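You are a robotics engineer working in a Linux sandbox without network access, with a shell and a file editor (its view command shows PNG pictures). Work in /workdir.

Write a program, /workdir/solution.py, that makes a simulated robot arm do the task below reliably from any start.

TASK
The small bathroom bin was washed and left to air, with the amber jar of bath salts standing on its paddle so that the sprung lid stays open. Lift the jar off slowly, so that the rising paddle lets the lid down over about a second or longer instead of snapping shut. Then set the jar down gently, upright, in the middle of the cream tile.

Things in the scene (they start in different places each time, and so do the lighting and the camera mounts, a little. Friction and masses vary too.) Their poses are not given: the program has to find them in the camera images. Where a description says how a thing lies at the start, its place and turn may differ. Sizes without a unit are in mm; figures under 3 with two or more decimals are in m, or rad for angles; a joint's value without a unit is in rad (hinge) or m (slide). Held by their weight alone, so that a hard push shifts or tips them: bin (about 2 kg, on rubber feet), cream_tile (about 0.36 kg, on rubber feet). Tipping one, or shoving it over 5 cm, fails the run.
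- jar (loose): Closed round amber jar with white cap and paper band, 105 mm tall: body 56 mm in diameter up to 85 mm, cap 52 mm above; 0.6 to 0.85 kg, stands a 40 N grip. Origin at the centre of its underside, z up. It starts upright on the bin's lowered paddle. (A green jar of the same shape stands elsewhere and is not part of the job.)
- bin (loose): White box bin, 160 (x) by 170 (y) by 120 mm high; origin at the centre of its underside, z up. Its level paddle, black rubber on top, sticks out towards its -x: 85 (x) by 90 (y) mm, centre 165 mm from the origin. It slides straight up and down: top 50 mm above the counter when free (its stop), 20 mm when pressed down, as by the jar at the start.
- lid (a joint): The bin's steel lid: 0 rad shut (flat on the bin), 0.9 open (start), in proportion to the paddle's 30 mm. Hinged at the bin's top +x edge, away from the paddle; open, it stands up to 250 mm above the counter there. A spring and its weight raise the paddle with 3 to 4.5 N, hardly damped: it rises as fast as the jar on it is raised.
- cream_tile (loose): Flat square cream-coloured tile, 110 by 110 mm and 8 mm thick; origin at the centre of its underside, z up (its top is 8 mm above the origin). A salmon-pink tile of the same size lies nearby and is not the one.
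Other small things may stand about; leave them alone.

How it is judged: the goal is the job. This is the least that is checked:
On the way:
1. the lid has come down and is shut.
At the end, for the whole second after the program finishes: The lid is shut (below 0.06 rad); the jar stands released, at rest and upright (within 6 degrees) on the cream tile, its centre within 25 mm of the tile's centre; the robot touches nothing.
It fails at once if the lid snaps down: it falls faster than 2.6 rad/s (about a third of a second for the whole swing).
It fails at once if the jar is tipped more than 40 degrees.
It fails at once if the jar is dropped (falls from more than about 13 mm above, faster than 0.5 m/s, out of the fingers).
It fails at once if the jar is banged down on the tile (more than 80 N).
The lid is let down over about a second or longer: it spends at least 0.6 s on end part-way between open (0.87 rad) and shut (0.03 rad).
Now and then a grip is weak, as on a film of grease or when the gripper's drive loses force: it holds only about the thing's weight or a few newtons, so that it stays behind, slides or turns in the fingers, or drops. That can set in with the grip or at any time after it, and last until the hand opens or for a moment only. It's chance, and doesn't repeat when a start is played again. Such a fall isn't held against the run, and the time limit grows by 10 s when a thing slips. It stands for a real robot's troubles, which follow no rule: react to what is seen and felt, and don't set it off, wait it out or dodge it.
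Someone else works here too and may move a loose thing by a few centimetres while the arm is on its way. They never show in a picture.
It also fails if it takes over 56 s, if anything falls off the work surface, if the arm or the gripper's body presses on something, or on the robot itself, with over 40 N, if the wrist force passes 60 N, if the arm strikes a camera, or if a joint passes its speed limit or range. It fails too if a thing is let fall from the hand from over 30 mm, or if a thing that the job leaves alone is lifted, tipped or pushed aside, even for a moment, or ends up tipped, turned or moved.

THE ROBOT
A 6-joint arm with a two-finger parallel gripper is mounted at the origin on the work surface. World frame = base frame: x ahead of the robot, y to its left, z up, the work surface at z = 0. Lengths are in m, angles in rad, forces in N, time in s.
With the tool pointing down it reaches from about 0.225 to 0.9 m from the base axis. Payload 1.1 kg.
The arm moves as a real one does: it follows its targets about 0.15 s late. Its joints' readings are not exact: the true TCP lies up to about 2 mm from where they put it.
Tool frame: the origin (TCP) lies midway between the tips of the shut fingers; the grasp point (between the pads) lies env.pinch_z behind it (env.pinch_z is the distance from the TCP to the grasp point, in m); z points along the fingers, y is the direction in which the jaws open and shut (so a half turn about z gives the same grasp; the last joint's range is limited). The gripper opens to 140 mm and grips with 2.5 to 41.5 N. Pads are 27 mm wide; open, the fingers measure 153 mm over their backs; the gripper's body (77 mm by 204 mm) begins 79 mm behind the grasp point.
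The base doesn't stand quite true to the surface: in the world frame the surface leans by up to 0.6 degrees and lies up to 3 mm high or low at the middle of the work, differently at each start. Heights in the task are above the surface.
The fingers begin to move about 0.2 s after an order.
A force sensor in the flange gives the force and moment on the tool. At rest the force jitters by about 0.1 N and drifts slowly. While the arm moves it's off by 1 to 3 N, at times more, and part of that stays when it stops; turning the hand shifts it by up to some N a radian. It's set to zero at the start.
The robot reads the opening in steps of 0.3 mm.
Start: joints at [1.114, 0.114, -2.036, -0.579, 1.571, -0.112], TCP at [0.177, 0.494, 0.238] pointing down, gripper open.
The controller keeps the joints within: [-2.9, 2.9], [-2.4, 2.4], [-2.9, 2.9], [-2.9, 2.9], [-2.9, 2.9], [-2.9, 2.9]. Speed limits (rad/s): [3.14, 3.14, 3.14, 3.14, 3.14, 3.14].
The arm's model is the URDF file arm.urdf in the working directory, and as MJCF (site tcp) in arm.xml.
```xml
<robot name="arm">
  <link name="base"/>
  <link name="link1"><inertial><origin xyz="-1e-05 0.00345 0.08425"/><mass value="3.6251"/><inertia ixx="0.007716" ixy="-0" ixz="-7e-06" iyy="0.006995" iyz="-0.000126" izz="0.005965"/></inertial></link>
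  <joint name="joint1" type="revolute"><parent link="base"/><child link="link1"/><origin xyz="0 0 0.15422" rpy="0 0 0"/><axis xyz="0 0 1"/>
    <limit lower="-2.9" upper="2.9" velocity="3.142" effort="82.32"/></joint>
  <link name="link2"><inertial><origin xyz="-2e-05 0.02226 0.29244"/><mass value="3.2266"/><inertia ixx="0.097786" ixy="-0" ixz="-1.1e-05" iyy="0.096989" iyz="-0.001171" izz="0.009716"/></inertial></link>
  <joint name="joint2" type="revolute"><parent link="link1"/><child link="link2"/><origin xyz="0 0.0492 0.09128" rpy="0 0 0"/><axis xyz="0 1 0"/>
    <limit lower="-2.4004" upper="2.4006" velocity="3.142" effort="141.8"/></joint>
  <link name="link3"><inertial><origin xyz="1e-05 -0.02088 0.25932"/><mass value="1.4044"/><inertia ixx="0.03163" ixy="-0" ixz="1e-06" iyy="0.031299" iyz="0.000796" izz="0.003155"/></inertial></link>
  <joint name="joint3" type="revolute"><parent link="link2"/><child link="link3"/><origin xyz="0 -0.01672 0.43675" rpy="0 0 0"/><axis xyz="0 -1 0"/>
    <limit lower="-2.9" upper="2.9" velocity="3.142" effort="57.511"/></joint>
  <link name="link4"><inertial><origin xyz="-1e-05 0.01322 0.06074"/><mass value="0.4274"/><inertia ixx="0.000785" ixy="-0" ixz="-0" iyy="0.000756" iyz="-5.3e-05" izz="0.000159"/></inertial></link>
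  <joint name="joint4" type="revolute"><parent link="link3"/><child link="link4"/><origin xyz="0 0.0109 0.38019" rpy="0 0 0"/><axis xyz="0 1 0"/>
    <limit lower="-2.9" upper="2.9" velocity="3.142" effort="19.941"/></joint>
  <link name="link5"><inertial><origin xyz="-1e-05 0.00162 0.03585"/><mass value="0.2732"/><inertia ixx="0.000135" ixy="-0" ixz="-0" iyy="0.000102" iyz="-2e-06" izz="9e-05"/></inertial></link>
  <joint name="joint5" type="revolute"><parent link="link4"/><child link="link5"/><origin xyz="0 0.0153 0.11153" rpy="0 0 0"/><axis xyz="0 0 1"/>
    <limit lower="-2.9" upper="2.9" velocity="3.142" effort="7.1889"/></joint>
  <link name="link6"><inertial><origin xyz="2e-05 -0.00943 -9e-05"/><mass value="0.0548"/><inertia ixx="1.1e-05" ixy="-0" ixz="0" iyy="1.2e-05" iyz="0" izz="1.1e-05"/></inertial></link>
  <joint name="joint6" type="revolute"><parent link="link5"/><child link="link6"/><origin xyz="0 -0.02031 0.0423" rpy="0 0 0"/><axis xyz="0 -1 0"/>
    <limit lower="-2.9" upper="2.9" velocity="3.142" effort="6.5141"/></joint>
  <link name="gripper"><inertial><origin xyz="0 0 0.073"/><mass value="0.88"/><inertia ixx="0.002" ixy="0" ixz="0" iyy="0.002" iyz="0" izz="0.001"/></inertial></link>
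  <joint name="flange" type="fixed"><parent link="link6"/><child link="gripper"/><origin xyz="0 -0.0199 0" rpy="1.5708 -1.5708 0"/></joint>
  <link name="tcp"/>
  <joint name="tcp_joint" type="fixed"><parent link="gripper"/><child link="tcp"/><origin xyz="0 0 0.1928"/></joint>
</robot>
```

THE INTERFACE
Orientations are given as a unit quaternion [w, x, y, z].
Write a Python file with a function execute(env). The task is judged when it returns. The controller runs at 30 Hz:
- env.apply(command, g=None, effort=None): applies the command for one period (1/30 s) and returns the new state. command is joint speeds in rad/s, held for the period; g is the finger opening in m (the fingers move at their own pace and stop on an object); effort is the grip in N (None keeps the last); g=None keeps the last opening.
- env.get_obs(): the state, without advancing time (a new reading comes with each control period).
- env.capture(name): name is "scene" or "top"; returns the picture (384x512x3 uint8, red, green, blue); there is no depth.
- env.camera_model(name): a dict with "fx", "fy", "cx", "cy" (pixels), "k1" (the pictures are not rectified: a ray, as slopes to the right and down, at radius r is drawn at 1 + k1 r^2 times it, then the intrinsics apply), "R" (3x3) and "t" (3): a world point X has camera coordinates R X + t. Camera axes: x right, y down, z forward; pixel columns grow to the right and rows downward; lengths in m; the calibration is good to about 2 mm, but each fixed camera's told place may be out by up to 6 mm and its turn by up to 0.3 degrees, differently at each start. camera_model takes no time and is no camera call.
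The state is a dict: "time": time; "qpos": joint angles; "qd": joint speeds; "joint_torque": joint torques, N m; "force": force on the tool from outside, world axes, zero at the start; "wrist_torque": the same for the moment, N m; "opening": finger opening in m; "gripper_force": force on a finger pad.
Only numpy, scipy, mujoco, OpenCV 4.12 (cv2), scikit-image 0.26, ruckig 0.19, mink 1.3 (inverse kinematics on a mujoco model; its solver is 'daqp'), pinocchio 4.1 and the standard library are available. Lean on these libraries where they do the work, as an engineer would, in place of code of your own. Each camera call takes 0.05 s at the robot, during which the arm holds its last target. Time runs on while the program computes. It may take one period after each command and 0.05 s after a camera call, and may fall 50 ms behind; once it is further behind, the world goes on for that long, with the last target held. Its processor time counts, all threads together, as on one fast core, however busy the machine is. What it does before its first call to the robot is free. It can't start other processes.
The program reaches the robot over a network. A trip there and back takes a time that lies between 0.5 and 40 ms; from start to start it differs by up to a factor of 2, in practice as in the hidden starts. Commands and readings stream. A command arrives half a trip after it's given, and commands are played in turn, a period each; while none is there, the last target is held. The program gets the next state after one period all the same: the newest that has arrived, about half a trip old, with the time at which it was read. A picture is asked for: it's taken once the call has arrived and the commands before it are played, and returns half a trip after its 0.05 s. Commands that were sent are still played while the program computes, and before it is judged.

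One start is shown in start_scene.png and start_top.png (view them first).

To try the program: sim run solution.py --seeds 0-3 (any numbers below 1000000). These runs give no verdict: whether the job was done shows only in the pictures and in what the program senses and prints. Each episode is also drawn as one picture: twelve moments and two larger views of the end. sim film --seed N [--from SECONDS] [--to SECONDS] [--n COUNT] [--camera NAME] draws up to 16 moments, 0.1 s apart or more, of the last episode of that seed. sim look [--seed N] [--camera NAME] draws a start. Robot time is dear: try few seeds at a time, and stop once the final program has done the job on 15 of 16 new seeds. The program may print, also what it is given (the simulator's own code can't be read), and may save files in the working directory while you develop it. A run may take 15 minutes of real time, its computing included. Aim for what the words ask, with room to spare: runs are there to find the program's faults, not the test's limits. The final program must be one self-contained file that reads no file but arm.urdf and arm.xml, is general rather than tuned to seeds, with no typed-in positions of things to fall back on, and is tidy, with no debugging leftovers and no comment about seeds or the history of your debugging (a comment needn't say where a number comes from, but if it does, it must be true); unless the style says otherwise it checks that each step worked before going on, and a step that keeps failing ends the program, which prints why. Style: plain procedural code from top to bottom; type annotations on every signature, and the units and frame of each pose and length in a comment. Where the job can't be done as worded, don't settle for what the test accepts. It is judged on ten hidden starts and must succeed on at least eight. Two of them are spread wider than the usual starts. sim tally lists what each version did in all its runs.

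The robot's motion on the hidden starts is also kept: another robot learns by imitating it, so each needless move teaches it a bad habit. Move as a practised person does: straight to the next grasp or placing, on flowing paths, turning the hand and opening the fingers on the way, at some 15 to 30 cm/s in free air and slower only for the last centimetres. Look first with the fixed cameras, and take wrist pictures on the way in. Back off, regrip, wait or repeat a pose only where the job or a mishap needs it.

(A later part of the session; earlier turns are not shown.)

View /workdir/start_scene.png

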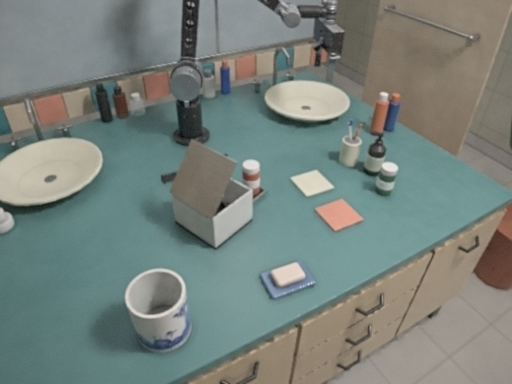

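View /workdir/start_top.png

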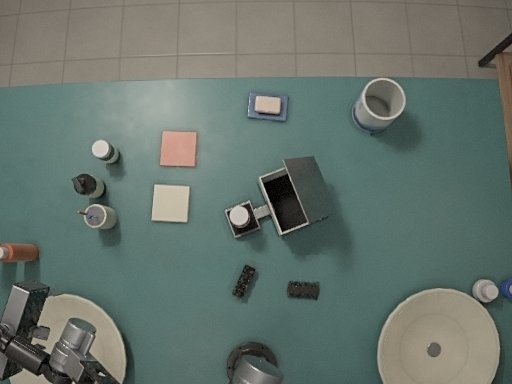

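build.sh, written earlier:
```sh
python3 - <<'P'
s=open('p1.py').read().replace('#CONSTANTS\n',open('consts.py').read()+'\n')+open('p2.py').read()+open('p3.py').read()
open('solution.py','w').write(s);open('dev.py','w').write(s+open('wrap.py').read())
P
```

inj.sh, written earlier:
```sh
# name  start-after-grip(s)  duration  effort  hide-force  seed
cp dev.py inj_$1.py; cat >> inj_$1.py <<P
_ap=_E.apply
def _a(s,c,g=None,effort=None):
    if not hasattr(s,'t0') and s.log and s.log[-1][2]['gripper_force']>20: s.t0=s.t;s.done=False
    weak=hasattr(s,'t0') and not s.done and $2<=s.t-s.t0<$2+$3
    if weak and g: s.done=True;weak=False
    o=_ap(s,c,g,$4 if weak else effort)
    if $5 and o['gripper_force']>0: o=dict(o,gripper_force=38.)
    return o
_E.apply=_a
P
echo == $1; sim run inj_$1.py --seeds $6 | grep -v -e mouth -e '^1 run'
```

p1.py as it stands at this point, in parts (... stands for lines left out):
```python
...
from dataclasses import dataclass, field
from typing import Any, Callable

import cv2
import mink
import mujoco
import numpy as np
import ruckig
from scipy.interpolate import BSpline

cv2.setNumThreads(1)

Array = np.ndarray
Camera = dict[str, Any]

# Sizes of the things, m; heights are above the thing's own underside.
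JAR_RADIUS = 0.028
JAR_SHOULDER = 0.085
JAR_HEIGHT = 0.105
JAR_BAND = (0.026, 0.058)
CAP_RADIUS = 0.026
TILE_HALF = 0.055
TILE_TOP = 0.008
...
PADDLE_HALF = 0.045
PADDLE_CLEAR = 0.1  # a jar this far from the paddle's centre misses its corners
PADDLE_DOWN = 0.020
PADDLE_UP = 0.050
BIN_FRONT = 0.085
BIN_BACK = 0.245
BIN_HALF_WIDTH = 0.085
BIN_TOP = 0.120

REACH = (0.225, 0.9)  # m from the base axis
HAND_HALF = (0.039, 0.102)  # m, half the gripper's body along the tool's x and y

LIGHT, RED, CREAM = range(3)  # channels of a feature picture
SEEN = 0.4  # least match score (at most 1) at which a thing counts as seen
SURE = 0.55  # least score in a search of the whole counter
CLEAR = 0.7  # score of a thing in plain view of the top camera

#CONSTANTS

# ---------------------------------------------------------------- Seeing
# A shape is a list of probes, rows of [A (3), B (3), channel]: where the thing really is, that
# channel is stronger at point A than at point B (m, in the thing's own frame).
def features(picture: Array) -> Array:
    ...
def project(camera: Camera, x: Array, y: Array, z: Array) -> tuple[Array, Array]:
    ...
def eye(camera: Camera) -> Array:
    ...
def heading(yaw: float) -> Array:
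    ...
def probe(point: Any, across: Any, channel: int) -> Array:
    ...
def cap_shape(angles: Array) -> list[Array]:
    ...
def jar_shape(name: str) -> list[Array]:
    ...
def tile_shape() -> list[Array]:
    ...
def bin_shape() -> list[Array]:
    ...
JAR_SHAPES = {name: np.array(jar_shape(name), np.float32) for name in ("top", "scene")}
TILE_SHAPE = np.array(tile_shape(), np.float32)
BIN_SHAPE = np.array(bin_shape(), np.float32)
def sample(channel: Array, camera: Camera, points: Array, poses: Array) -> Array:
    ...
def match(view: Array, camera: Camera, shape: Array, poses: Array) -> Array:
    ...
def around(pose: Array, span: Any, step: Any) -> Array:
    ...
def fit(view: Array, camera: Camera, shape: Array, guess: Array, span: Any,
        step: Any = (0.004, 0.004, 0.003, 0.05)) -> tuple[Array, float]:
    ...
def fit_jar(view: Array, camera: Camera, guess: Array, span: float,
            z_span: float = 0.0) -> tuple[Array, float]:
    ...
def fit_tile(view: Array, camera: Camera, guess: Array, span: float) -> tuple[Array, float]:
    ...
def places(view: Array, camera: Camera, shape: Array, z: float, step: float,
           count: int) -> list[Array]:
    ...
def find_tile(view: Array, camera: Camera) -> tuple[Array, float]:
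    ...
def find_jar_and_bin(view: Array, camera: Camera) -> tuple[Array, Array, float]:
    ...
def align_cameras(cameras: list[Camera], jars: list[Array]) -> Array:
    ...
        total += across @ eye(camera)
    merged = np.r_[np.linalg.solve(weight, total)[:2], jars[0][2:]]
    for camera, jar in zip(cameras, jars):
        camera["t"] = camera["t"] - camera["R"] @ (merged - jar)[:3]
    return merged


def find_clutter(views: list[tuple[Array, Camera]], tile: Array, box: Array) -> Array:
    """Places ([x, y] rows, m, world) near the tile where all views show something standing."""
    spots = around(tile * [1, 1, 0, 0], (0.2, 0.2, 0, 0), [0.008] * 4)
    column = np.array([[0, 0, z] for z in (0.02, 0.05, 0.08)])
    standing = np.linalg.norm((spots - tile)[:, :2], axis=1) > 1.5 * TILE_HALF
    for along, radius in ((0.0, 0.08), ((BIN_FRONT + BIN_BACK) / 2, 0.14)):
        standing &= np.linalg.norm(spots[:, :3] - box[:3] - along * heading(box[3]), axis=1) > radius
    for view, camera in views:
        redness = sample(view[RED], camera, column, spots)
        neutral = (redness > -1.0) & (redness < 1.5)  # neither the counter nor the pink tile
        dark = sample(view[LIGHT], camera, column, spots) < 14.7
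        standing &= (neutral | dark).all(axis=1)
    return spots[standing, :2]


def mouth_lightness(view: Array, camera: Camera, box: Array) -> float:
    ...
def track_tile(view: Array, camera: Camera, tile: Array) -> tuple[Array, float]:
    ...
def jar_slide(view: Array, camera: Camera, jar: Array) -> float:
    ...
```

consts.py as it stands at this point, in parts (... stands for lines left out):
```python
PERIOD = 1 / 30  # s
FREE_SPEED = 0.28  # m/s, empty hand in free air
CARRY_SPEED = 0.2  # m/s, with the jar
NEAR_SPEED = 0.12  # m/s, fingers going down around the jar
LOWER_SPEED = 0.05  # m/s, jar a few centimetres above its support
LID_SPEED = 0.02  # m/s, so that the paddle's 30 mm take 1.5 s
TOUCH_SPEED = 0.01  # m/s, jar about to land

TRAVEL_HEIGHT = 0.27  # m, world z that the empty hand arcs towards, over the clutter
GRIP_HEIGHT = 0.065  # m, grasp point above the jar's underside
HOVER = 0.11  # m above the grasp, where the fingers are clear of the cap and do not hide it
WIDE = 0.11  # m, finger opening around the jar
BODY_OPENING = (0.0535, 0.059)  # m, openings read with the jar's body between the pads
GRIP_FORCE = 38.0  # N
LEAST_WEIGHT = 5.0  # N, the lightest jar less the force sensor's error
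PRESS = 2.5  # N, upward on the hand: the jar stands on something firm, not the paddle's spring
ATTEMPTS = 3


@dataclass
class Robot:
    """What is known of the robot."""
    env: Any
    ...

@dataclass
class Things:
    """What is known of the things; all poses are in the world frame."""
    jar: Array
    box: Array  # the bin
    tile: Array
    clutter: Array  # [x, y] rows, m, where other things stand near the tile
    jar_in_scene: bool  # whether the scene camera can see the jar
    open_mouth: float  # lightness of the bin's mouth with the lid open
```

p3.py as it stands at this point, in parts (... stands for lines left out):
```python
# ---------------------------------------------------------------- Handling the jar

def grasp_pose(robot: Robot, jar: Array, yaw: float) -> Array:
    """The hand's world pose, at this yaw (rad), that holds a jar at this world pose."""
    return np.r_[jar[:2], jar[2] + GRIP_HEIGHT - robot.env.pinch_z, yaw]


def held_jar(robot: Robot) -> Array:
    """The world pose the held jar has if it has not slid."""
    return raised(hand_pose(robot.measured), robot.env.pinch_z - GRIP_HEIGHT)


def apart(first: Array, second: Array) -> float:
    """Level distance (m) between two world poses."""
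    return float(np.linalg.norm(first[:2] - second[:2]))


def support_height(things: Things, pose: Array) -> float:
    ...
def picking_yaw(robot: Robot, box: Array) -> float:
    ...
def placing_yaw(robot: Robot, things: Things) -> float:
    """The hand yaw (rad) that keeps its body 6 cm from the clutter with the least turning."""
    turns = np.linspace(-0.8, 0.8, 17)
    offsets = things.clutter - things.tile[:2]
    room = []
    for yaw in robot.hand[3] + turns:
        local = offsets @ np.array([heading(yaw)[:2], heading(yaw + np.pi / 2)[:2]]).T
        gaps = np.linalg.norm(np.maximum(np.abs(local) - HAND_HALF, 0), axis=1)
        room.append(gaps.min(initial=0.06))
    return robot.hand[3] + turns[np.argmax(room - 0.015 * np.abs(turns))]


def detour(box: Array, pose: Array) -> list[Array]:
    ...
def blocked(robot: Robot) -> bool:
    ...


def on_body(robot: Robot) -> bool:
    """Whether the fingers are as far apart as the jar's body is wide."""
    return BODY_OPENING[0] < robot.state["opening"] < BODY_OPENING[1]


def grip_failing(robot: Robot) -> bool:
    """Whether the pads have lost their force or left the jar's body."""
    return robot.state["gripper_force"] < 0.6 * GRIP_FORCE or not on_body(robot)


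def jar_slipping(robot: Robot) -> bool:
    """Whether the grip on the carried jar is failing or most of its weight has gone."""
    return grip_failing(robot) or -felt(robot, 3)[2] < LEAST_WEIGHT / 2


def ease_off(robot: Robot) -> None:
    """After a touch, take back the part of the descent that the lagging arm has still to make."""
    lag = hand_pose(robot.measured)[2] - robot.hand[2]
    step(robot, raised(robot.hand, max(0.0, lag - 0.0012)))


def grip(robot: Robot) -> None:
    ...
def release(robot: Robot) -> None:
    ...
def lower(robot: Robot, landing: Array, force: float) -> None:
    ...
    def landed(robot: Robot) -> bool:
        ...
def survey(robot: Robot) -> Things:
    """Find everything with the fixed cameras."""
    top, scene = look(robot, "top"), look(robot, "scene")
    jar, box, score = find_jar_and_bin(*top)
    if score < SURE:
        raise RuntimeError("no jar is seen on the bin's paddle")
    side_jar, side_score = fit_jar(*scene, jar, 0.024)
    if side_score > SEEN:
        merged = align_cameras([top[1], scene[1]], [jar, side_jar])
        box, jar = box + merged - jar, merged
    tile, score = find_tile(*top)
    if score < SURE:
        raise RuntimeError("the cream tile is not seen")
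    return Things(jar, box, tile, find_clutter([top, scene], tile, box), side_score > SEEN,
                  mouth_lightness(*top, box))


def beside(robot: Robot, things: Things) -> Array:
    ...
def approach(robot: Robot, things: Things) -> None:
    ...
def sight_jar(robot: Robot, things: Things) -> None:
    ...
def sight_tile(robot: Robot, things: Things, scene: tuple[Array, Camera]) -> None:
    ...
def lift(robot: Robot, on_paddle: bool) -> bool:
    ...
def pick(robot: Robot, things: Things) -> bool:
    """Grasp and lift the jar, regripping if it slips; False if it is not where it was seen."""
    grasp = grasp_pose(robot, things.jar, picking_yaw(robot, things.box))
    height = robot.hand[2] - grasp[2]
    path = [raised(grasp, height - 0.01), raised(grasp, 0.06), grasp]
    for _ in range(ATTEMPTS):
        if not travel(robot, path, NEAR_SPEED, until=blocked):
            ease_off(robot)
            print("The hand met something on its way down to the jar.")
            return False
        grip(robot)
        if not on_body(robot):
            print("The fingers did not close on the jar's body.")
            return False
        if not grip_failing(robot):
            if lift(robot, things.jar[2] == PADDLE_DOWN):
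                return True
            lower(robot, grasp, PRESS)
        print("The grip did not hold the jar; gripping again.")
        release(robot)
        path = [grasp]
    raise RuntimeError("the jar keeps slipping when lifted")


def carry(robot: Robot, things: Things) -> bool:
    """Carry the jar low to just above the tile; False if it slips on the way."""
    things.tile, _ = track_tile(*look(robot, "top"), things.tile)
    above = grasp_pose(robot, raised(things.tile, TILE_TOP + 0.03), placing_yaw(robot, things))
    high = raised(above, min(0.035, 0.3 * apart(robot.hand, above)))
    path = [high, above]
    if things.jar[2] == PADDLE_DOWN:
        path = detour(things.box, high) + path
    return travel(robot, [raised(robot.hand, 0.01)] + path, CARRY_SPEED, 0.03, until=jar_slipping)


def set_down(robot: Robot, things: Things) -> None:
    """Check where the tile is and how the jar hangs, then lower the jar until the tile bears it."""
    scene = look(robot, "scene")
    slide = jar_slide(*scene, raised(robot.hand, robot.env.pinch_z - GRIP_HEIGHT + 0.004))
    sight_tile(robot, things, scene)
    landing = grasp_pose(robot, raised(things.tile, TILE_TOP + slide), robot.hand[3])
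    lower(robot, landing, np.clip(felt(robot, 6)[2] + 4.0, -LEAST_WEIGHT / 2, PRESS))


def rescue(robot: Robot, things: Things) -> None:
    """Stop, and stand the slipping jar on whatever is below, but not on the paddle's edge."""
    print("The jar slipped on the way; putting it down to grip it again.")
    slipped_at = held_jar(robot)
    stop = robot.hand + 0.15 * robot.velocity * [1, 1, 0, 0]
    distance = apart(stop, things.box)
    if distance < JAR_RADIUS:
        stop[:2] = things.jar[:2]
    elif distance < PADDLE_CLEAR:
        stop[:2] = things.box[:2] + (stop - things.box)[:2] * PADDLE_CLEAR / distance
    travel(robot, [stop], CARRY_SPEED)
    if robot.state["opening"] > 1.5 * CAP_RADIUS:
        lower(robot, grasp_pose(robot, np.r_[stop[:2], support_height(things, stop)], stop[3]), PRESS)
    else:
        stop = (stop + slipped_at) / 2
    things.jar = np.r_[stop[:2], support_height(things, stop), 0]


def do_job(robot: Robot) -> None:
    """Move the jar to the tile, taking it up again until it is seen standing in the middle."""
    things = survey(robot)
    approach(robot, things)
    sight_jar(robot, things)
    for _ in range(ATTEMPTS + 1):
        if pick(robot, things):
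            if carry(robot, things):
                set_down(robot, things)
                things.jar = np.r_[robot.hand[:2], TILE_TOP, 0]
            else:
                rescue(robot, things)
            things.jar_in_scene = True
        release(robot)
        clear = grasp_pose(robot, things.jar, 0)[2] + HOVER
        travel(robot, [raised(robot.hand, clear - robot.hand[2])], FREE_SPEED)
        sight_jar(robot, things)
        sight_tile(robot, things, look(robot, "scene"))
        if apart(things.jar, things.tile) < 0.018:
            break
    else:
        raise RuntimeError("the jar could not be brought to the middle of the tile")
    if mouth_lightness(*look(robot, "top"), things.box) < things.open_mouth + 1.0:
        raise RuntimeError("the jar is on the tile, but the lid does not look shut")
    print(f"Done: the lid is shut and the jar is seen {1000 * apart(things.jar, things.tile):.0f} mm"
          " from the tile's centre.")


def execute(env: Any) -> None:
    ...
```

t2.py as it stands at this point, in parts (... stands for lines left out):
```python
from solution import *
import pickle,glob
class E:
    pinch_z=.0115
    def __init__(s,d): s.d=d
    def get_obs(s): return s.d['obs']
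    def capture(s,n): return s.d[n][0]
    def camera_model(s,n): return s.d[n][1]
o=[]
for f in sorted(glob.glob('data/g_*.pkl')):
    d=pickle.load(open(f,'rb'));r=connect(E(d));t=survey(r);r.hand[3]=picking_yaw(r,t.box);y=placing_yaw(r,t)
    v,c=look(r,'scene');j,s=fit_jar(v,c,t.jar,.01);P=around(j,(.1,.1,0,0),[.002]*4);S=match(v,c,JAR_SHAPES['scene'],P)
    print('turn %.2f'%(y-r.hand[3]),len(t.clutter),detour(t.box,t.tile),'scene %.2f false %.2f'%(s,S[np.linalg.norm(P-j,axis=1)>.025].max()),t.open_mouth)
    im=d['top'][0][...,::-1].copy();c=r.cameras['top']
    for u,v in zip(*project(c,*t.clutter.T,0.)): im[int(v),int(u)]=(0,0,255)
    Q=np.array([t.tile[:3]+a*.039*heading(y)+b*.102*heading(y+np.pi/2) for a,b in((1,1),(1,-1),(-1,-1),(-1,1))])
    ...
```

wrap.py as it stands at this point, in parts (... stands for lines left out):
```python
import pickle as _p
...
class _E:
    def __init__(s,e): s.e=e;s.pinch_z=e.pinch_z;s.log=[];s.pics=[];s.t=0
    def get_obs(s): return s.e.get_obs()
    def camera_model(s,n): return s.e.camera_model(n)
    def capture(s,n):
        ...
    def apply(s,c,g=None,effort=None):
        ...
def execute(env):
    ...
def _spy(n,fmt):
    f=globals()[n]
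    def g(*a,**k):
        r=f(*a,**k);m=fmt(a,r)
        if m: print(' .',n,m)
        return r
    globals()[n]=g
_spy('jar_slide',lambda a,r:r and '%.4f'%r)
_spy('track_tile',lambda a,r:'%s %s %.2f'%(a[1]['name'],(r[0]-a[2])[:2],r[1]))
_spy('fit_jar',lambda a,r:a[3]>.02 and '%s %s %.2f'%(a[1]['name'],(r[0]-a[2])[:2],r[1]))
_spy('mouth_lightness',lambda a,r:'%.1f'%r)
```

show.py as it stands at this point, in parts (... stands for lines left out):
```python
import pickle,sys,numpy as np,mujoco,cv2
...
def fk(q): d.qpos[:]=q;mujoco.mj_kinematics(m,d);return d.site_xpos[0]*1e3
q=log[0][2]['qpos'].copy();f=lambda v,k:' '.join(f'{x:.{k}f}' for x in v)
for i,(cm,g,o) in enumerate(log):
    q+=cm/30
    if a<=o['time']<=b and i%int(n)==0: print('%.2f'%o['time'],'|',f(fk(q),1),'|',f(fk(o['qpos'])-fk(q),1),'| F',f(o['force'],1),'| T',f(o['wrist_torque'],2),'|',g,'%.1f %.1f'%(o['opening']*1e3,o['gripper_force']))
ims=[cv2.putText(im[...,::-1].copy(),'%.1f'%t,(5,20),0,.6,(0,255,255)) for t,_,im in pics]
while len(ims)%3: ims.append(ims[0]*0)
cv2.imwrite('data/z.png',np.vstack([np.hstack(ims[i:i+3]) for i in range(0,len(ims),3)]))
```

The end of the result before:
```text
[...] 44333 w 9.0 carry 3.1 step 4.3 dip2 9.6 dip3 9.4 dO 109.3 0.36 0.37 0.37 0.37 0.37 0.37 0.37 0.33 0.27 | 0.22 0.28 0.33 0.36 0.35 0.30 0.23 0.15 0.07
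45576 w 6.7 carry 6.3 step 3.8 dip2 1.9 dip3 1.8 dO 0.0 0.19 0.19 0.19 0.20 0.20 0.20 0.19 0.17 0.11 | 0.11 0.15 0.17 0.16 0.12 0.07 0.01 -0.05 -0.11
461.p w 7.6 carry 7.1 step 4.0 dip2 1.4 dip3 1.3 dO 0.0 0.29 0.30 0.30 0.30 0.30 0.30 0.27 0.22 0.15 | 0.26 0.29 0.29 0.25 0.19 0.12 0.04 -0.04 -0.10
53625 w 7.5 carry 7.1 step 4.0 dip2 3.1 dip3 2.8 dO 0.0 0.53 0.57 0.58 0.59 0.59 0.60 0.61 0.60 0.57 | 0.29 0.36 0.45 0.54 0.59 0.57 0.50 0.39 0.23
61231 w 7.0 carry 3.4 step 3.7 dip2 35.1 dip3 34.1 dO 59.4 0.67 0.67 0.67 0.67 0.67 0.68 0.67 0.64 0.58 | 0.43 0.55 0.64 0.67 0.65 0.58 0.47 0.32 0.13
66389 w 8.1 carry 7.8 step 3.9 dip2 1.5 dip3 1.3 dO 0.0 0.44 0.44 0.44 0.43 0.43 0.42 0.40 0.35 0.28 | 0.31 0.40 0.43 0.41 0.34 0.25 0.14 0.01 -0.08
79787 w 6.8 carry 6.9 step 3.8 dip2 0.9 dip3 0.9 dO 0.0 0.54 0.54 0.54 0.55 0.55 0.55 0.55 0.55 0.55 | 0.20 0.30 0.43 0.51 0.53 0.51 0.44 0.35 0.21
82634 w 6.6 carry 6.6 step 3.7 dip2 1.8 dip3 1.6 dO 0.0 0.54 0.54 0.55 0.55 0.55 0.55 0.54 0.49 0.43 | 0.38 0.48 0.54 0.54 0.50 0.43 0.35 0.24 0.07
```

```bash
cd /workdir; python3 - <<'E'
import re
def sub(s,a,b):
    assert a in s,a
    return s.replace(a,b)
def fn(s,name,new):
    s,n=re.subn(r'def %s\(.*?(?=\n\n\n|\n*\Z)'%name,lambda m:new.strip('\n'),s,count=1,flags=re.S);assert n;return s
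s=open('p1.py').read()
s=fn(s,'jar_slide','''
def jar_slide(view: Array, camera: Camera, jar: Array, margin: float) -> float:
    """How far (m) the held jar is seen below this world pose; 0 unless it fits better by margin."""
    drops = np.arange(-0.008, 0.03, 0.001)
    poses = facing(camera, jar) - np.outer(drops, [0, 0, 1, 0])
    scores = match(view, camera, JAR_SHAPES[camera["name"]], poses)
    clear = scores.max() >= max(GLIMPSED, scores[np.abs(drops).argmin()] + margin)
    return float(drops[scores.argmax()]) if clear else 0.0
''')
s=fn(s,'fit_jar','''
def facing(camera: Camera, jar: Array) -> Array:
    """The jar's world pose, turned so that its x axis is towards the camera."""
    towards = eye(camera) - jar[:3]
    return np.r_[jar[:3], np.arctan2(towards[1], towards[0])]


def fit_jar(view: Array, camera: Camera, guess: Array, span: float) -> tuple[Array, float]:
    """The standing jar's world pose within span (m) of the guess, and its score."""
    return fit(view, camera, JAR_SHAPES[camera["name"]], facing(camera, guess), (span, span, 0, 0))
''')
s=fn(s,'find_clutter','''
def find_clutter(views: list[tuple[Array, Camera]], tile: Array, box: Array,
                 heights: list[float]) -> Array:
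    """Places ([x, y] rows, m, world) near the tile where all views show some other thing at all
    these heights (m)."""
    spots = around(tile * [1, 1, 0, 0], (0.32, 0.32, 0, 0), [0.008] * 4)
    column = np.outer(heights, [0, 0, 1])
    box_centre = box[:3] + (BIN_FRONT + BIN_BACK) / 2 * heading(box[3])
    standing = np.ones(len(spots), bool)
    for centre, radius in ((tile, 0.085), (box, 0.085), (box_centre, 0.14)):
        standing &= np.linalg.norm(spots[:, :2] - centre[:2], axis=1) > radius
    for view, camera in views:
        redness = sample(view[RED], camera, column, spots)
        neutral = (redness > -1.0) & (redness < 1.5)  # neither the counter nor the pink tile
        dark = sample(view[LIGHT], camera, column, spots) < 14.7
        standing &= (neutral | dark).all(axis=1)
    return spots[standing, :2]
''')
s=sub(s,"SEEN = 0.4  # least match score (at most 1) at which a thing counts as seen","# Least match scores; a perfect match has 1.\nGLIMPSED = 0.15  # for the jar between the fingers\nSEEN = 0.4  # for a thing near its last known place")
s=sub(s,"# least score in a search","# for a thing found in a search");s=sub(s,"# score of a thing in plain","# for a thing in plain")
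open('p1.py','w').write(s)

s=open('consts.py').read()
s=sub(s,"GRIP_HEIGHT = 0.065","CARRY_HEIGHT = 0.028  # m, jar's underside above the counter where nothing is in the way\nGRIP_HEIGHT = 0.055")
s=sub(s,"HOVER = 0.11","HOVER = 0.12")
s=sub(s,"    clutter: Array  # [x, y] rows, m, where other things stand near the tile\n","    tall_clutter: Array  # [x, y] rows, m, where things stand that the hand's body could meet\n    low_clutter: Array  # [x, y] rows, m, where things stand that the carried jar could meet\n")
s+="    seen_low: float = 0.0  # m, how much too low the scene camera sees the freshly gripped jar\n"
open('consts.py','w').write(s)

s=open('p3.py').read()
s=sub(s,"things.clutter","things.tall_clutter")
s=sub(s,"""find_clutter([top, scene], tile, box), side_score > SEEN,
""","""find_clutter([top, scene], tile, box, [0.02, 0.05, 0.08]),
                  find_clutter([top, scene], tile, box, [0.012, 0.024]), side_score > SEEN,
""")
s=fn(s,'held_jar','''
def held_jar(robot: Robot) -> Array:
    """The world pose the held jar has if it has not slid."""
    return raised(robot.hand, robot.env.pinch_z - GRIP_HEIGHT)
''')
s=fn(s,'lower','''
def lower(robot: Robot, landing: Array, force: float, slide: float = 0.0) -> None:
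    """Lower the jar, which hangs slide (m) too low, towards the hand's world pose landing, until
    the upward force on the hand stays above force (N) or the jar has left the fingers."""
    def landed(robot: Robot) -> bool:
        return felt(robot, 1)[2] > force or empty(robot)

    near = raised(landing, slide + 0.005)
    for _ in range(2 * ATTEMPTS):
        near[2] = min(near[2], robot.hand[2])
        path = [raised(near, 0.7 * (robot.hand[2] - near[2])), near]
        if (travel(robot, path, LOWER_SPEED, TOUCH_SPEED, until=landed)
                and travel(robot, [raised(landing, -0.012)], TOUCH_SPEED, until=landed)):
            return
        ease_off(robot)
        pause(robot, 2 * PERIOD)
        if landed(robot):
            return
''')
s=sub(s,"def grip_failing(",'''def empty(robot: Robot) -> bool:
    """Whether the fingers have closed further than any part of the jar allows."""
    return robot.state["opening"] < 1.8 * CAP_RADIUS


def grip_failing(''')
s=fn(s,'lift','''
def lift(robot: Robot, things: Things) -> bool:
    """Raise the gripped jar clear of its support, slowly on the paddle; True if it came along."""
    things.seen_low = jar_slide(*look(robot, "scene"), held_jar(robot), 0.0)
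    on_paddle = things.jar[2] == PADDLE_DOWN
    rise = PADDLE_UP + 0.013 - PADDLE_DOWN if on_paddle else CARRY_HEIGHT - things.jar[2]
    start = len(robot.forces)
    if not travel(robot, [raised(robot.hand, rise)], LID_SPEED if on_paddle else LOWER_SPEED,
                  LID_SPEED, until=grip_failing):
        return False
    loads = robot.tare[2] - np.array(robot.forces[start:])[:, 2]
    weight = loads[-4:].mean()
    # At its stop, with the lid shut, the paddle no longer bears part of the weight.
    if weight < LEAST_WEIGHT or (on_paddle and weight - np.percentile(loads, 35) < 1.5):
        return False
    return jar_slide(*look(robot, "scene"), raised(held_jar(robot), -things.seen_low), 0.06) < 0.006
''')
s=sub(s,"lift(robot, things.jar[2] == PADDLE_DOWN)","lift(robot, things)")
s=fn(s,'carry','''
def carry(robot: Robot, things: Things) -> bool:
    """Carry the jar to just above the tile, low if the way is clear; False if it slips."""
    things.tile, _ = track_tile(*look(robot, "top"), things.tile)
    start = raised(robot.hand, 0.005)
    low = grasp_pose(robot, raised(things.tile, CARRY_HEIGHT), placing_yaw(robot, things))
    high = raised(low, PADDLE_UP + 0.025 - CARRY_HEIGHT)
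    distance = apart(start, low)
    gaps = cdist(np.linspace(start, low, 30)[:, :2], things.low_clutter)
    bend = detour(things.box, high)
    if things.jar[2] != PADDLE_DOWN:
        path = [low]
    elif bend or distance < 0.17 or gaps.min(initial=1.0) < 0.05:
        path = bend + [high]
    else:
        past_paddle, down = (start + (low - start) * along / distance for along in (0.09, 0.15))
        past_paddle[2], down[2] = start[2], low[2]
        path = [past_paddle, down, low]
    return travel(robot, [start, *path, raised(low, -0.006)], CARRY_SPEED, 0.02, until=jar_slipping)
''')
s=fn(s,'set_down','''
def set_down(robot: Robot, things: Things) -> None:
    """Check where the tile is and how the jar hangs, then lower the jar until the tile bears it."""
    scene = look(robot, "scene")
    slide = jar_slide(*scene, raised(held_jar(robot), -things.seen_low), 0.15)
    sight_tile(robot, things, scene)
    landing = grasp_pose(robot, raised(things.tile, TILE_TOP), robot.hand[3])
    borne = np.clip(felt(robot, 6)[2] + 4.0, -LEAST_WEIGHT / 2, PRESS)
    lower(robot, landing, borne, max(slide, 0.0))
    things.jar = np.r_[robot.hand[:2], TILE_TOP, 0]
''')
s=sub(s,"                things.jar = np.r_[robot.hand[:2], TILE_TOP, 0]\n","")
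s=fn(s,'rescue','''
def rescue(robot: Robot, things: Things) -> None:
    """Stop, and stand the slipping jar on whatever is below, but not on the paddle's edge."""
    print("The jar slipped on the way; putting it down to grip it again.")
    stop = hand_pose(robot.measured)
    stop[3] = robot.hand[3]
    distance = apart(stop, things.box)
    if distance > PADDLE_HALF + JAR_RADIUS or empty(robot):
        step(robot, stop)
        pause(robot, 3 * PERIOD)
    else:
        share = 0.0 if distance < JAR_RADIUS else PADDLE_CLEAR / distance
        stop[:2] = things.box[:2] + share * (stop - things.box)[:2]
        travel(robot, [stop], CARRY_SPEED)
    things.jar = np.r_[stop[:2], support_height(things, stop), 0]
    if not empty(robot):
        lower(robot, grasp_pose(robot, things.jar, stop[3]), PRESS,
              0.0 if on_body(robot) else JAR_HEIGHT - GRIP_HEIGHT)
''')
open('p3.py','w').write(s)
s=open('p1.py').read();s=sub(s,"import BSpline\n","import BSpline\nfrom scipy.spatial.distance import cdist\n");open('p1.py','w').write(s)
E
sed -i "s/r and '%.4f'%r/'%.3f'%r/" wrap.py; sed -i 's/CARRY_SPEED = 0.2 /CARRY_SPEED = 0.18 /' consts.py; sh build.sh
cat > t4.py <<'E'
exec(open('t2.py').read().split('o=[]')[0])
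for f in sorted(glob.glob('data/g_*.pkl')):
    r=connect(E(pickle.load(open(f,'rb'))));t=survey(r);r.hand[3]=picking_yaw(r,t.box)
    print('%.2f gap %.3f turn %.1f'%(apart(t.jar,t.tile),cdist(np.linspace(t.jar,t.tile,30)[:,:2],t.low_clutter).min(),placing_yaw(r,t)-r.hand[3]))
E
python3 t4.py; sh inj.sh A 0 99 2.5 1 1; sh inj.sh C 3.4 99 2.5 1 6; sh inj.sh D 3.8 0.15 2.5 1 3
```

```text
0.23 gap 0.097 turn 0.0
0.25 gap 0.168 turn 0.0
0.26 gap 0.122 turn 0.0
0.35 gap 0.082 turn 0.0
0.21 gap 0.071 turn 0.0
0.24 gap 0.027 turn 0.0
0.31 gap 0.138 turn 0.4
0.15 gap 0.105 turn 0.0
0.15 gap 0.121 turn -0.2
0.29 gap 0.139 turn 0.0
0.18 gap 0.065 turn 0.0
0.24 gap 0.172 turn 0.0
0.17 gap 0.086 turn 0.0
0.24 gap 0.115 turn 0.0
== A
seed 1: ran (16.59 s)
  peaks (forces smoothed over 0.04 s; joint_speed as a share of its limit): {'wrist_N': 7.0, 'joint_speed': 0.26}
  printed:
     . fit_jar scene [ 0.01  -0.008] 0.56
     . fit_jar scene [-0.     0.001] 0.48
     . jar_slide 0.002
    The grip did not hold the jar; gripping again.
     . jar_slide 0.001
     . jar_slide 0.000
     . track_tile top [0. 0.] 0.98
     . jar_slide 0.000
     . track_tile scene [0. 0.] 0.74
     . fit_jar scene [-0.     0.001] 0.63
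     . track_tile scene [0. 0.] 0.72
    Done: the lid is shut and the jar is seen 1 mm from the tile's centre.
    log 40301
seed 1 drawn, picture: /workdir/pics/film_33_1.png
== C
seed 6: ran (17.8 s)
  peaks (forces smoothed over 0.04 s; joint_speed as a share of its limit): {'wrist_N': 8.85, 'joint_speed': 0.27}
  printed:
     . fit_jar scene [-0.008  0.001] 0.75
     . fit_jar scene [0. 0.] 0.75
     . jar_slide 0.003
     . jar_slide 0.000
     . track_tile top [0. 0.] 0.99
    The jar slipped on the way; putting it down to grip it again.
     . fit_jar scene [ 0.    -0.004] 0.68
     . track_tile scene [0.014 0.003] 0.90
     . jar_slide 0.001
     . jar_slide 0.000
     . track_tile top [0. 0.] 0.79
     . jar_slide 0.000
     . track_tile scene [0. 0.] 0.85
     . fit_jar scene [0.    0.002] 0.65
     . track_tile scene [0. 0.] 0.84
    Done: the lid is shut and the jar is seen 2 mm from the tile's centre.
    log 44333
seed 6 drawn, picture: /workdir/pics/film_34_6.png
== D
seed 3: ran (18.87 s)
  peaks (forces smoothed over 0.04 s; joint_speed as a share of its limit): {'wrist_N': 13.59, 'joint_speed': 0.31}; upsets: ['cream_tile was moved 25 mm at 1.0 s']
  printed:
     . fit_jar scene [0.003 0.001] 0.70
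     . fit_jar scene [0. 0.] 0.69
     . jar_slide 0.001
     . jar_slide 0.000
     . track_tile top [-0.012  0.021] 0.97
     . jar_slide 0.026
     . track_tile scene [-0.02   0.047] 0.42
     . track_tile top [0. 0.] -0.00
     . fit_jar scene [ 0.015 -0.011] 0.72
     . fit_jar scene [-0.009  0.008] 0.72
     . track_tile scene [-0.021  0.033] 0.57
     . jar_slide 0.001
     . jar_slide 0.005
     . track_tile top [-0.01  0.03] 0.47
     . jar_slide 0.000
     . track_tile scene [ 0.02  -0.034] 0.70
     . fit_jar scene [0.    0.001] 0.76
     . track_tile scene [0. 0.] 0.68
    Done: the lid is shut and the jar is seen 1 mm from the tile's centre.
    log 61231
seed 3 drawn, picture: /workdir/pics/film_35_3.png
```

```bash
cd /workdir; python3 show.py 44333 7.9 9.2 2; echo; python3 show.py 61231 8.1 11.5 2; python3 - <<'E'
import pickle,cv2,numpy as np
o=[]
for k in('61231','44333'):
  for t,n,im in pickle.load(open(f'data/r_{k}.pkl','rb'))[1][5:15]:
    c=im[100:250,250:400] if n=='scene' else im[120:270,80:230]
    o.append(cv2.putText(cv2.resize(c[...,::-1],None,fx=2,fy=2),'%.1f'%t,(5,20),0,.6,(0,255,255)))
cv2.imwrite('data/z.png',np.vstack([np.hstack((o+[o[0]*0]*5)[i:i+5]) for i in range(0,20,5)]))
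E
```

View /workdir/data/z.png

```text
7.94 | 555.2 54.0 79.9 | -12.1 -17.6 11.6 | F -1.6 -0.4 -7.5 | T -0.01 0.07 -0.05 | None 55.4 37.9
8.01 | 561.8 63.2 76.4 | -12.0 -18.3 10.1 | F -2.1 -0.2 -5.7 | T -0.01 0.04 -0.04 | None 56.0 2.5
8.07 | 568.7 72.6 74.0 | -11.9 -19.0 8.4 | F -0.7 -2.3 1.0 | T -0.37 -0.56 -0.11 | None 55.4 1.7
8.14 | 561.1 57.9 81.4 | 3.7 4.5 -1.1 | F -6.3 -1.7 5.1 | T -0.35 0.98 -0.06 | None 55.4 2.6
8.21 | 561.1 57.9 81.4 | 7.8 9.4 -2.1 | F -0.0 2.6 -1.3 | T 0.27 -0.23 -0.04 | None 55.7 2.4
8.28 | 561.1 57.9 81.3 | 4.7 6.4 -1.3 | F -1.1 2.9 -3.9 | T 0.38 -0.06 -0.02 | None 55.7 2.5
8.34 | 561.1 57.9 80.3 | 2.5 3.2 1.4 | F -2.9 0.6 -3.5 | T 0.11 0.08 -0.03 | None 55.4 2.5
8.41 | 561.1 57.9 77.5 | 1.9 1.5 5.1 | F -2.1 1.8 -2.7 | T 0.24 0.00 -0.02 | None 54.8 2.3
8.47 | 561.1 57.9 74.1 | 2.1 0.9 8.3 | F -4.2 2.4 2.6 | T 0.30 0.51 -0.03 | None 54.8 2.6
8.54 | 561.1 57.9 80.8 | 3.1 0.5 0.4 | F -3.8 1.1 5.0 | T 0.09 0.52 -0.05 | None 55.4 2.5
8.61 | 561.1 57.9 80.8 | 3.0 0.2 -1.1 | F -0.5 1.8 2.5 | T 0.25 -0.27 -0.03 | None 55.4 2.5
8.68 | 561.1 57.9 80.5 | 1.8 -0.0 -0.6 | F -0.6 0.6 -2.0 | T 0.07 -0.20 -0.01 | None 55.4 2.5
8.74 | 561.1 57.9 78.6 | 0.8 -0.1 1.6 | F -1.3 1.0 -3.3 | T 0.04 -0.09 -0.03 | None 55.4 2.5
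8.81 | 561.1 57.9 75.3 | 0.6 -0.2 4.8 | F -1.2 0.8 -2.0 | T 0.06 -0.14 -0.03 | None 55.4 2.5
8.88 | 561.1 57.9 78.8 | 1.2 -0.2 0.9 | F -4.7 0.6 4.9 | T -0.00 0.64 -0.06 | None 55.4 2.5
8.94 | 561.1 57.9 78.8 | 1.5 -0.2 0.1 | F -3.1 0.4 3.8 | T 0.01 0.38 -0.06 | None 55.4 2.5
9.01 | 561.1 57.9 78.8 | 1.5 -0.2 0.1 | F 0.2 0.8 -0.5 | T 0.03 -0.35 -0.02 | 0.11 54.5 38.0
9.07 | 561.1 57.9 78.8 | 1.1 -0.2 0.1 | F -0.2 0.4 -1.3 | T 0.02 -0.43 -0.01 | 0.11 54.5 38.0
9.14 | 561.1 57.9 78.8 | 0.9 -0.2 0.2 | F -0.7 0.5 -1.6 | T 0.02 -0.43 -0.03 | 0.11 54.5 38.0

8.14 | 439.4 212.8 72.1 | 10.4 -22.3 3.6 | F -1.6 0.0 -6.9 | T -0.02 0.01 0.02 | None 55.1 38.0
8.21 | 434.7 224.0 71.7 | 10.5 -22.3 2.9 | F -2.6 -0.3 -8.0 | T -0.00 -0.02 0.01 | None 55.1 38.0
8.28 | 430.1 235.1 71.5 | 10.4 -22.3 2.3 | F -2.5 1.4 -4.8 | T -0.01 0.03 0.01 | None 55.4 2.5
8.34 | 425.4 246.2 71.5 | 9.9 -22.5 1.7 | F -1.6 -0.7 -4.7 | T -0.01 0.06 0.02 | None 55.4 2.5
8.41 | 420.7 257.4 71.4 | 9.0 -22.9 0.7 | F -2.5 -1.6 -7.3 | T -0.12 0.19 0.01 | None 54.8 38.0
8.47 | 416.0 268.5 71.2 | 10.1 -23.7 1.3 | F 1.0 -3.7 -6.0 | T -0.93 -0.45 -0.01 | None 54.8 38.0
8.54 | 411.3 279.6 70.9 | 10.2 -23.1 1.8 | F -0.3 -0.4 -7.6 | T -0.11 -0.07 -0.01 | None 54.8 38.0
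8.61 | 406.7 290.7 70.3 | 10.1 -22.9 2.2 | F -0.4 -1.4 -6.3 | T -0.44 -0.16 -0.01 | None 54.8 38.0
8.68 | 402.5 300.6 69.5 | 10.1 -21.9 2.9 | F 0.1 -1.9 -4.9 | T -0.59 -0.28 -0.01 | None 54.8 38.0
8.74 | 399.4 308.0 68.5 | 8.7 -18.4 3.5 | F -0.8 -0.3 -6.5 | T -0.31 -0.15 0.00 | None 54.8 38.0
8.81 | 397.5 312.4 67.3 | 6.8 -13.7 3.9 | F 0.2 -4.1 -4.4 | T -1.01 -0.46 -0.03 | None 54.8 38.0
8.88 | 396.8 314.2 66.2 | 4.6 -8.2 4.1 | F -0.5 -2.8 -4.9 | T -0.69 -0.34 -0.02 | None 54.8 38.0
9.04 | 396.6 314.7 65.5 | 3.6 0.3 3.9 | F -2.4 -5.3 11.5 | T -1.49 0.62 0.09 | None 54.8 38.0
9.11 | 396.6 314.7 68.2 | 3.6 0.8 1.2 | F -2.7 -6.0 11.1 | T -1.59 0.69 0.10 | None 54.8 38.0
9.18 | 396.6 314.7 68.2 | 3.4 0.9 1.4 | F 1.2 -1.9 -0.1 | T -0.51 -0.60 -0.03 | 0.11 54.8 38.0
9.24 | 396.6 314.7 68.2 | 2.8 0.9 1.4 | F 1.1 -1.6 -1.1 | T -0.43 -0.65 -0.04 | 0.11 54.8 38.0
9.31 | 396.6 314.7 68.2 | 2.5 0.9 1.3 | F 1.1 -1.5 -0.8 | T -0.39 -0.70 -0.04 | 0.11 54.8 38.0
9.38 | 396.6 314.7 68.2 | 1.7 1.5 1.2 | F -2.8 1.1 -0.3 | T 0.05 0.10 0.01 | 0.11 57.4 0.0
9.44 | 396.6 314.7 68.2 | 1.1 1.7 1.0 | F -1.6 0.2 -0.5 | T -0.00 0.04 0.01 | 0.11 68.3 0.0
9.51 | 396.6 314.7 68.2 | 1.0 1.8 0.9 | F -1.1 0.4 -0.2 | T -0.01 0.03 0.01 | 0.11 82.1 0.0
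9.57 | 396.6 314.7 68.5 | 0.9 1.6 0.5 | F -1.3 0.2 0.0 | T -0.00 0.03 0.01 | None 96.4 0.0
9.64 | 396.6 314.7 70.6 | 0.7 1.3 -1.6 | F -1.6 0.7 -0.4 | T -0.01 0.03 0.01 | None 106.5 0.0
9.71 | 396.6 314.7 75.5 | 0.4 1.1 -6.1 | F -1.5 0.2 -0.4 | T 0.00 0.02 0.00 | None 109.1 0.0
9.78 | 396.6 314.7 83.6 | -0.3 0.5 -12.3 | F -1.4 0.7 -0.6 | T 0.01 0.02 0.01 | None 109.9 0.0
9.84 | 396.6 314.7 94.7 | -1.0 0.0 -19.0 | F -1.6 -0.1 -1.2 | T -0.01 0.04 0.01 | None 109.9 0.0
9.91 | 396.6 314.7 108.5 | -1.0 0.0 -25.0 | F -1.1 0.3 -0.2 | T 0.01 0.03 0.02 | None 109.9 0.0
9.97 | 396.6 314.7 123.7 | -0.9 0.2 -29.3 | F -1.2 -0.0 -2.3 | T 0.00 0.02 0.02 | None 109.9 0.0
10.04 | 396.6 314.7 138.4 | -0.6 0.3 -30.7 | F -1.6 1.8 -1.6 | T -0.01 0.03 0.01 | None 109.9 0.0
10.11 | 396.6 314.7 151.0 | -0.2 0.5 -28.5 | F -1.8 1.3 -1.0 | T -0.00 0.03 0.01 | None 109.9 0.0
10.18 | 396.6 314.7 160.6 | 0.2 0.8 -23.5 | F -2.4 0.5 -0.3 | T -0.01 0.03 0.01 | None 109.9 0.0
10.24 | 396.6 314.7 167.1 | 0.5 1.0 -17.1 | F -0.4 -0.8 -0.0 | T -0.00 0.02 0.00 | None 109.9 0.0
10.31 | 396.6 314.7 170.5 | 0.6 1.1 -10.5 | F -2.7 -0.5 0.3 | T -0.00 0.04 0.02 | None 109.9 0.0
10.38 | 396.6 314.7 171.5 | 0.6 1.1 -4.5 | F -1.7 1.2 -0.0 | T -0.01 0.04 0.01 | None 109.9 0.0
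10.54 | 396.6 314.7 171.5 | 0.2 0.7 0.2 | F -1.4 0.7 0.1 | T 0.01 0.03 0.01 | None 109.9 0.0
10.61 | 397.0 314.5 170.6 | -0.5 0.7 0.8 | F -1.4 0.4 -0.7 | T 0.00 0.03 0.01 | None 109.9 0.0
10.68 | 398.2 314.0 167.5 | -1.6 1.3 4.0 | F -1.7 0.6 -0.4 | T 0.00 0.04 0.01 | None 109.9 0.0
10.74 | 399.8 313.4 161.4 | -2.5 1.8 9.2 | F -1.5 0.8 -0.7 | T -0.01 0.05 0.02 | None 109.9 0.0
10.81 | 400.9 312.9 153.7 | -1.4 2.4 14.7 | F -1.8 1.2 0.2 | T 0.01 0.03 0.02 | None 109.9 0.0
10.88 | 401.6 312.6 145.7 | -0.3 2.2 17.1 | F -1.4 0.4 0.1 | T 0.00 0.02 0.01 | None 109.9 0.0
10.94 | 401.8 312.5 137.8 | 0.1 1.5 17.3 | F -1.5 0.2 -0.1 | T 0.00 0.02 0.01 | None 109.9 0.0
11.01 | 401.9 312.5 129.8 | 0.5 1.0 17.0 | F -0.6 0.7 -0.4 | T -0.01 0.02 0.01 | None 109.9 0.0
11.07 | 401.9 312.5 121.8 | 0.7 0.7 16.9 | F -1.7 1.2 -1.2 | T -0.00 0.02 0.01 | None 109.9 0.0
11.14 | 401.9 312.5 113.9 | 0.9 0.7 16.9 | F -1.3 0.3 -1.1 | T -0.00 0.03 0.02 | None 109.9 0.0
11.21 | 401.9 312.5 105.9 | 0.9 0.6 16.8 | F -0.9 0.9 0.5 | T -0.01 0.04 0.01 | None 109.9 0.0
11.28 | 401.9 312.5 97.9 | 1.0 0.6 16.8 | F -1.6 0.7 -0.8 | T 0.00 0.03 0.01 | None 109.9 0.0
11.34 | 401.9 312.5 90.0 | 1.0 0.6 16.8 | F -1.6 0.3 0.2 | T 0.02 0.02 0.00 | None 109.9 0.0
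11.41 | 401.9 312.5 82.0 | 1.0 0.6 16.8 | F -1.2 1.1 -0.4 | T 0.00 0.03 0.02 | None 109.9 0.0
11.47 | 401.9 312.5 74.0 | 1.0 0.6 16.8 | F -2.4 0.7 -0.6 | T 0.00 0.02 0.03 | None 109.9 0.0
```

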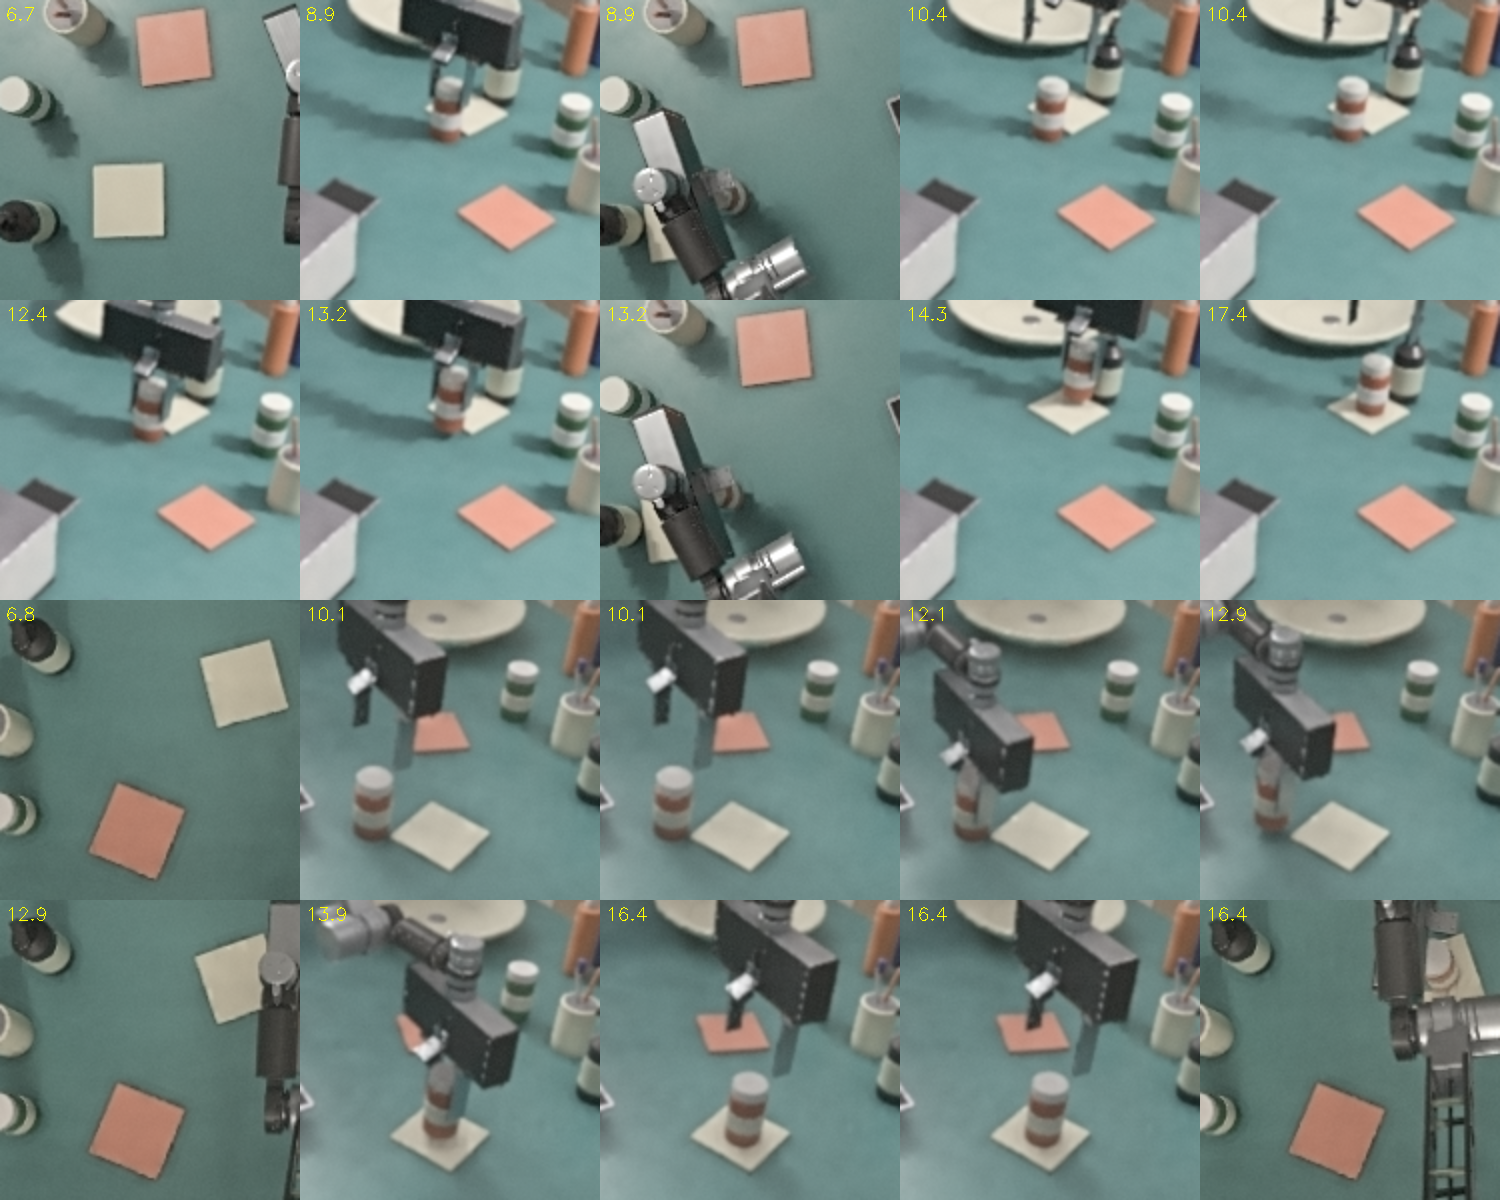

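```bash
cd /workdir; python3 - <<'E'
def sub(s,a,b):
    assert a in s,a
    return s.replace(a,b)
s=open('consts.py').read()
s=sub(s,"CARRY_HEIGHT = 0.028","CARRY_HEIGHT = 0.042");s=sub(s,"GRIP_HEIGHT = 0.055","GRIP_HEIGHT = 0.058")
s=sub(s,"ATTEMPTS =","KNOCK = 0.55  # N m, change of wrist moment that means the carried jar has met something\nATTEMPTS =")
open('consts.py','w').write(s)
s=open('p3.py').read()
s=sub(s,'''def jar_slipping(robot: Robot) -> bool:
    """Whether the grip on the carried jar is failing or most of its weight has gone."""
    return grip_failing(robot) or -felt(robot, 3)[2] < LEAST_WEIGHT / 2


''','')
s=sub(s,'''    things.tile, _ = track_tile(*look(robot, "top"), things.tile)
''','''    moment = robot.state["wrist_torque"]

    def slipped(robot: Robot) -> bool:
        return (grip_failing(robot) or -felt(robot, 3)[2] < LEAST_WEIGHT / 2
                or np.linalg.norm(robot.state["wrist_torque"] - moment) > KNOCK)

    tile, score = track_tile(*look(robot, "top"), things.tile)
    if score > CLEAR:
        things.tile = tile
''')
s=sub(s,"raised(low, -0.006)], CARRY_SPEED, 0.02, until=jar_slipping","raised(low, -0.012)], CARRY_SPEED, 0.03, until=slipped")
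s=sub(s,"""        if landed(robot):
            return""","""        if force >= PRESS or landed(robot):
            return""")
s=sub(s,"""    if things.jar[2] != PADDLE_DOWN:
        path = [low]""","""    if things.jar[2] != PADDLE_DOWN:
        path = [high if things.low_clutter.size and gaps.min() < 0.05 else low]""").replace("[high if things.low_clutter.size and gaps.min() < 0.05 else low]","[low]")
open('p3.py','w').write(s)
E
sh build.sh; sed -i 's/-e mouth/-e mouth -e jar_slide -e drawn/' inj.sh; sh inj.sh C 3.4 99 2.5 1 6; sh inj.sh D 3.8 0.15 2.5 1 3;  sh inj.sh B 1.2 99 2.5 0 14; sh inj.sh E 4.2 99 2.5 1 5; sh inj.sh F 2.75 99 2.5 0 4
sed 's/\[0.012, 0.024\]), side_score > SEEN/[0.012, 0.024]), False/' dev.py > inj_H.py; sim run inj_H.py --seeds 12
```

```text
== C
seed 6: ran (17.33 s)
  peaks (forces smoothed over 0.04 s; joint_speed as a share of its limit): {'wrist_N': 8.86, 'joint_speed': 0.27}
  printed:
     . fit_jar scene [-0.008  0.001] 0.75
     . fit_jar scene [0. 0.] 0.75
     . track_tile top [0. 0.] 0.99
    The jar slipped on the way; putting it down to grip it again.
     . fit_jar scene [-0.01   0.009] 0.70
     . track_tile scene [0. 0.] 0.86
     . track_tile top [0. 0.] 0.62
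     . track_tile scene [0. 0.] 0.86
     . fit_jar scene [0.    0.001] 0.66
     . track_tile scene [0. 0.] 0.81
    Done: the lid is shut and the jar is seen 1 mm from the tile's centre.
    log 44333
== D
seed 3: ran (11.77 s)
  peaks (forces smoothed over 0.04 s; joint_speed as a share of its limit): {'wrist_N': 25.83, 'joint_speed': 0.31}; upsets: ['cream_tile was moved 25 mm at 1.0 s']
  printed:
     . fit_jar scene [0.003 0.001] 0.70
     . fit_jar scene [0. 0.] 0.69
     . track_tile top [-0.012  0.021] 0.97
     . track_tile scene [0. 0.] 0.67
     . fit_jar scene [ 0.004 -0.001] 0.75
     . track_tile scene [0. 0.] 0.67
    Done: the lid is shut and the jar is seen 4 mm from the tile's centre.
    log 61231
== B
seed 14: ran (16.7 s)
  peaks (forces smoothed over 0.04 s; joint_speed as a share of its limit): {'wrist_N': 8.26, 'joint_speed': 0.32}
  printed:
     . fit_jar scene [-0.006  0.001] 0.74
     . fit_jar scene [0. 0.] 0.74
    The grip did not hold the jar; gripping again.
     . track_tile top [0. 0.] 0.98
     . track_tile scene [0. 0.] 0.77
     . fit_jar scene [0.001 0.003] 0.79
     . track_tile scene [0. 0.] 0.68
    Done: the lid is shut and the jar is seen 3 mm from the tile's centre.
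    log 43861
== E
seed 5: ran (11.81 s)
  peaks (forces smoothed over 0.04 s; joint_speed as a share of its limit): {'wrist_N': 8.74, 'joint_speed': 0.21}
  printed:
     . fit_jar scene [-0.001 -0.002] 0.55
     . fit_jar scene [0. 0.] 0.54
     . track_tile top [0. 0.] 0.96
     . track_tile scene [0. 0.] 0.74
     . fit_jar scene [0.    0.003] 0.59
     . track_tile scene [0. 0.] 0.64
    Done: the lid is shut and the jar is seen 3 mm from the tile's centre.
    log 39870
== F
seed 4: ran (20.0 s)
  peaks (forces smoothed over 0.04 s; joint_speed as a share of its limit): {'wrist_N': 7.85, 'joint_speed': 0.2}
  printed:
     . fit_jar scene [-0.007  0.004] 0.75
     . fit_jar scene [0. 0.] 0.75
     . track_tile top [0. 0.] 0.98
    The jar slipped on the way; putting it down to grip it again.
     . fit_jar scene [-0.006  0.003] 0.66
     . track_tile scene [0. 0.] 0.91
     . track_tile top [0. 0.] 0.97
     . track_tile scene [0. 0.] 0.81
     . fit_jar scene [-0.004  0.005] 0.72
     . track_tile scene [0. 0.] 0.77
    Done: the lid is shut and the jar is seen 6 mm from the tile's centre.
    log 461
seed 12: ran (12.71 s)
  peaks (forces smoothed over 0.04 s; joint_speed as a share of its limit): {'wrist_N': 6.63, 'joint_speed': 0.33}
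  printed:
     . fit_jar scene [ 0.008 -0.008] 0.51
     . mouth_lightness 12.2
     . fit_jar top [0. 0.] 0.98
     . jar_slide 0.002
     . jar_slide 0.000
     . track_tile top [0. 0.] 0.97
     . jar_slide 0.000
     . track_tile scene [0. 0.] 0.80
     . fit_jar scene [0. 0.] 0.76
     . track_tile scene [0. 0.] 0.77
     . mouth_lightness 17.4
    Done: the lid is shut and the jar is seen 0 mm from the tile's centre.
    log 19392
seed 12 drawn, picture: /workdir/pics/film_41_12.png
1 run
```

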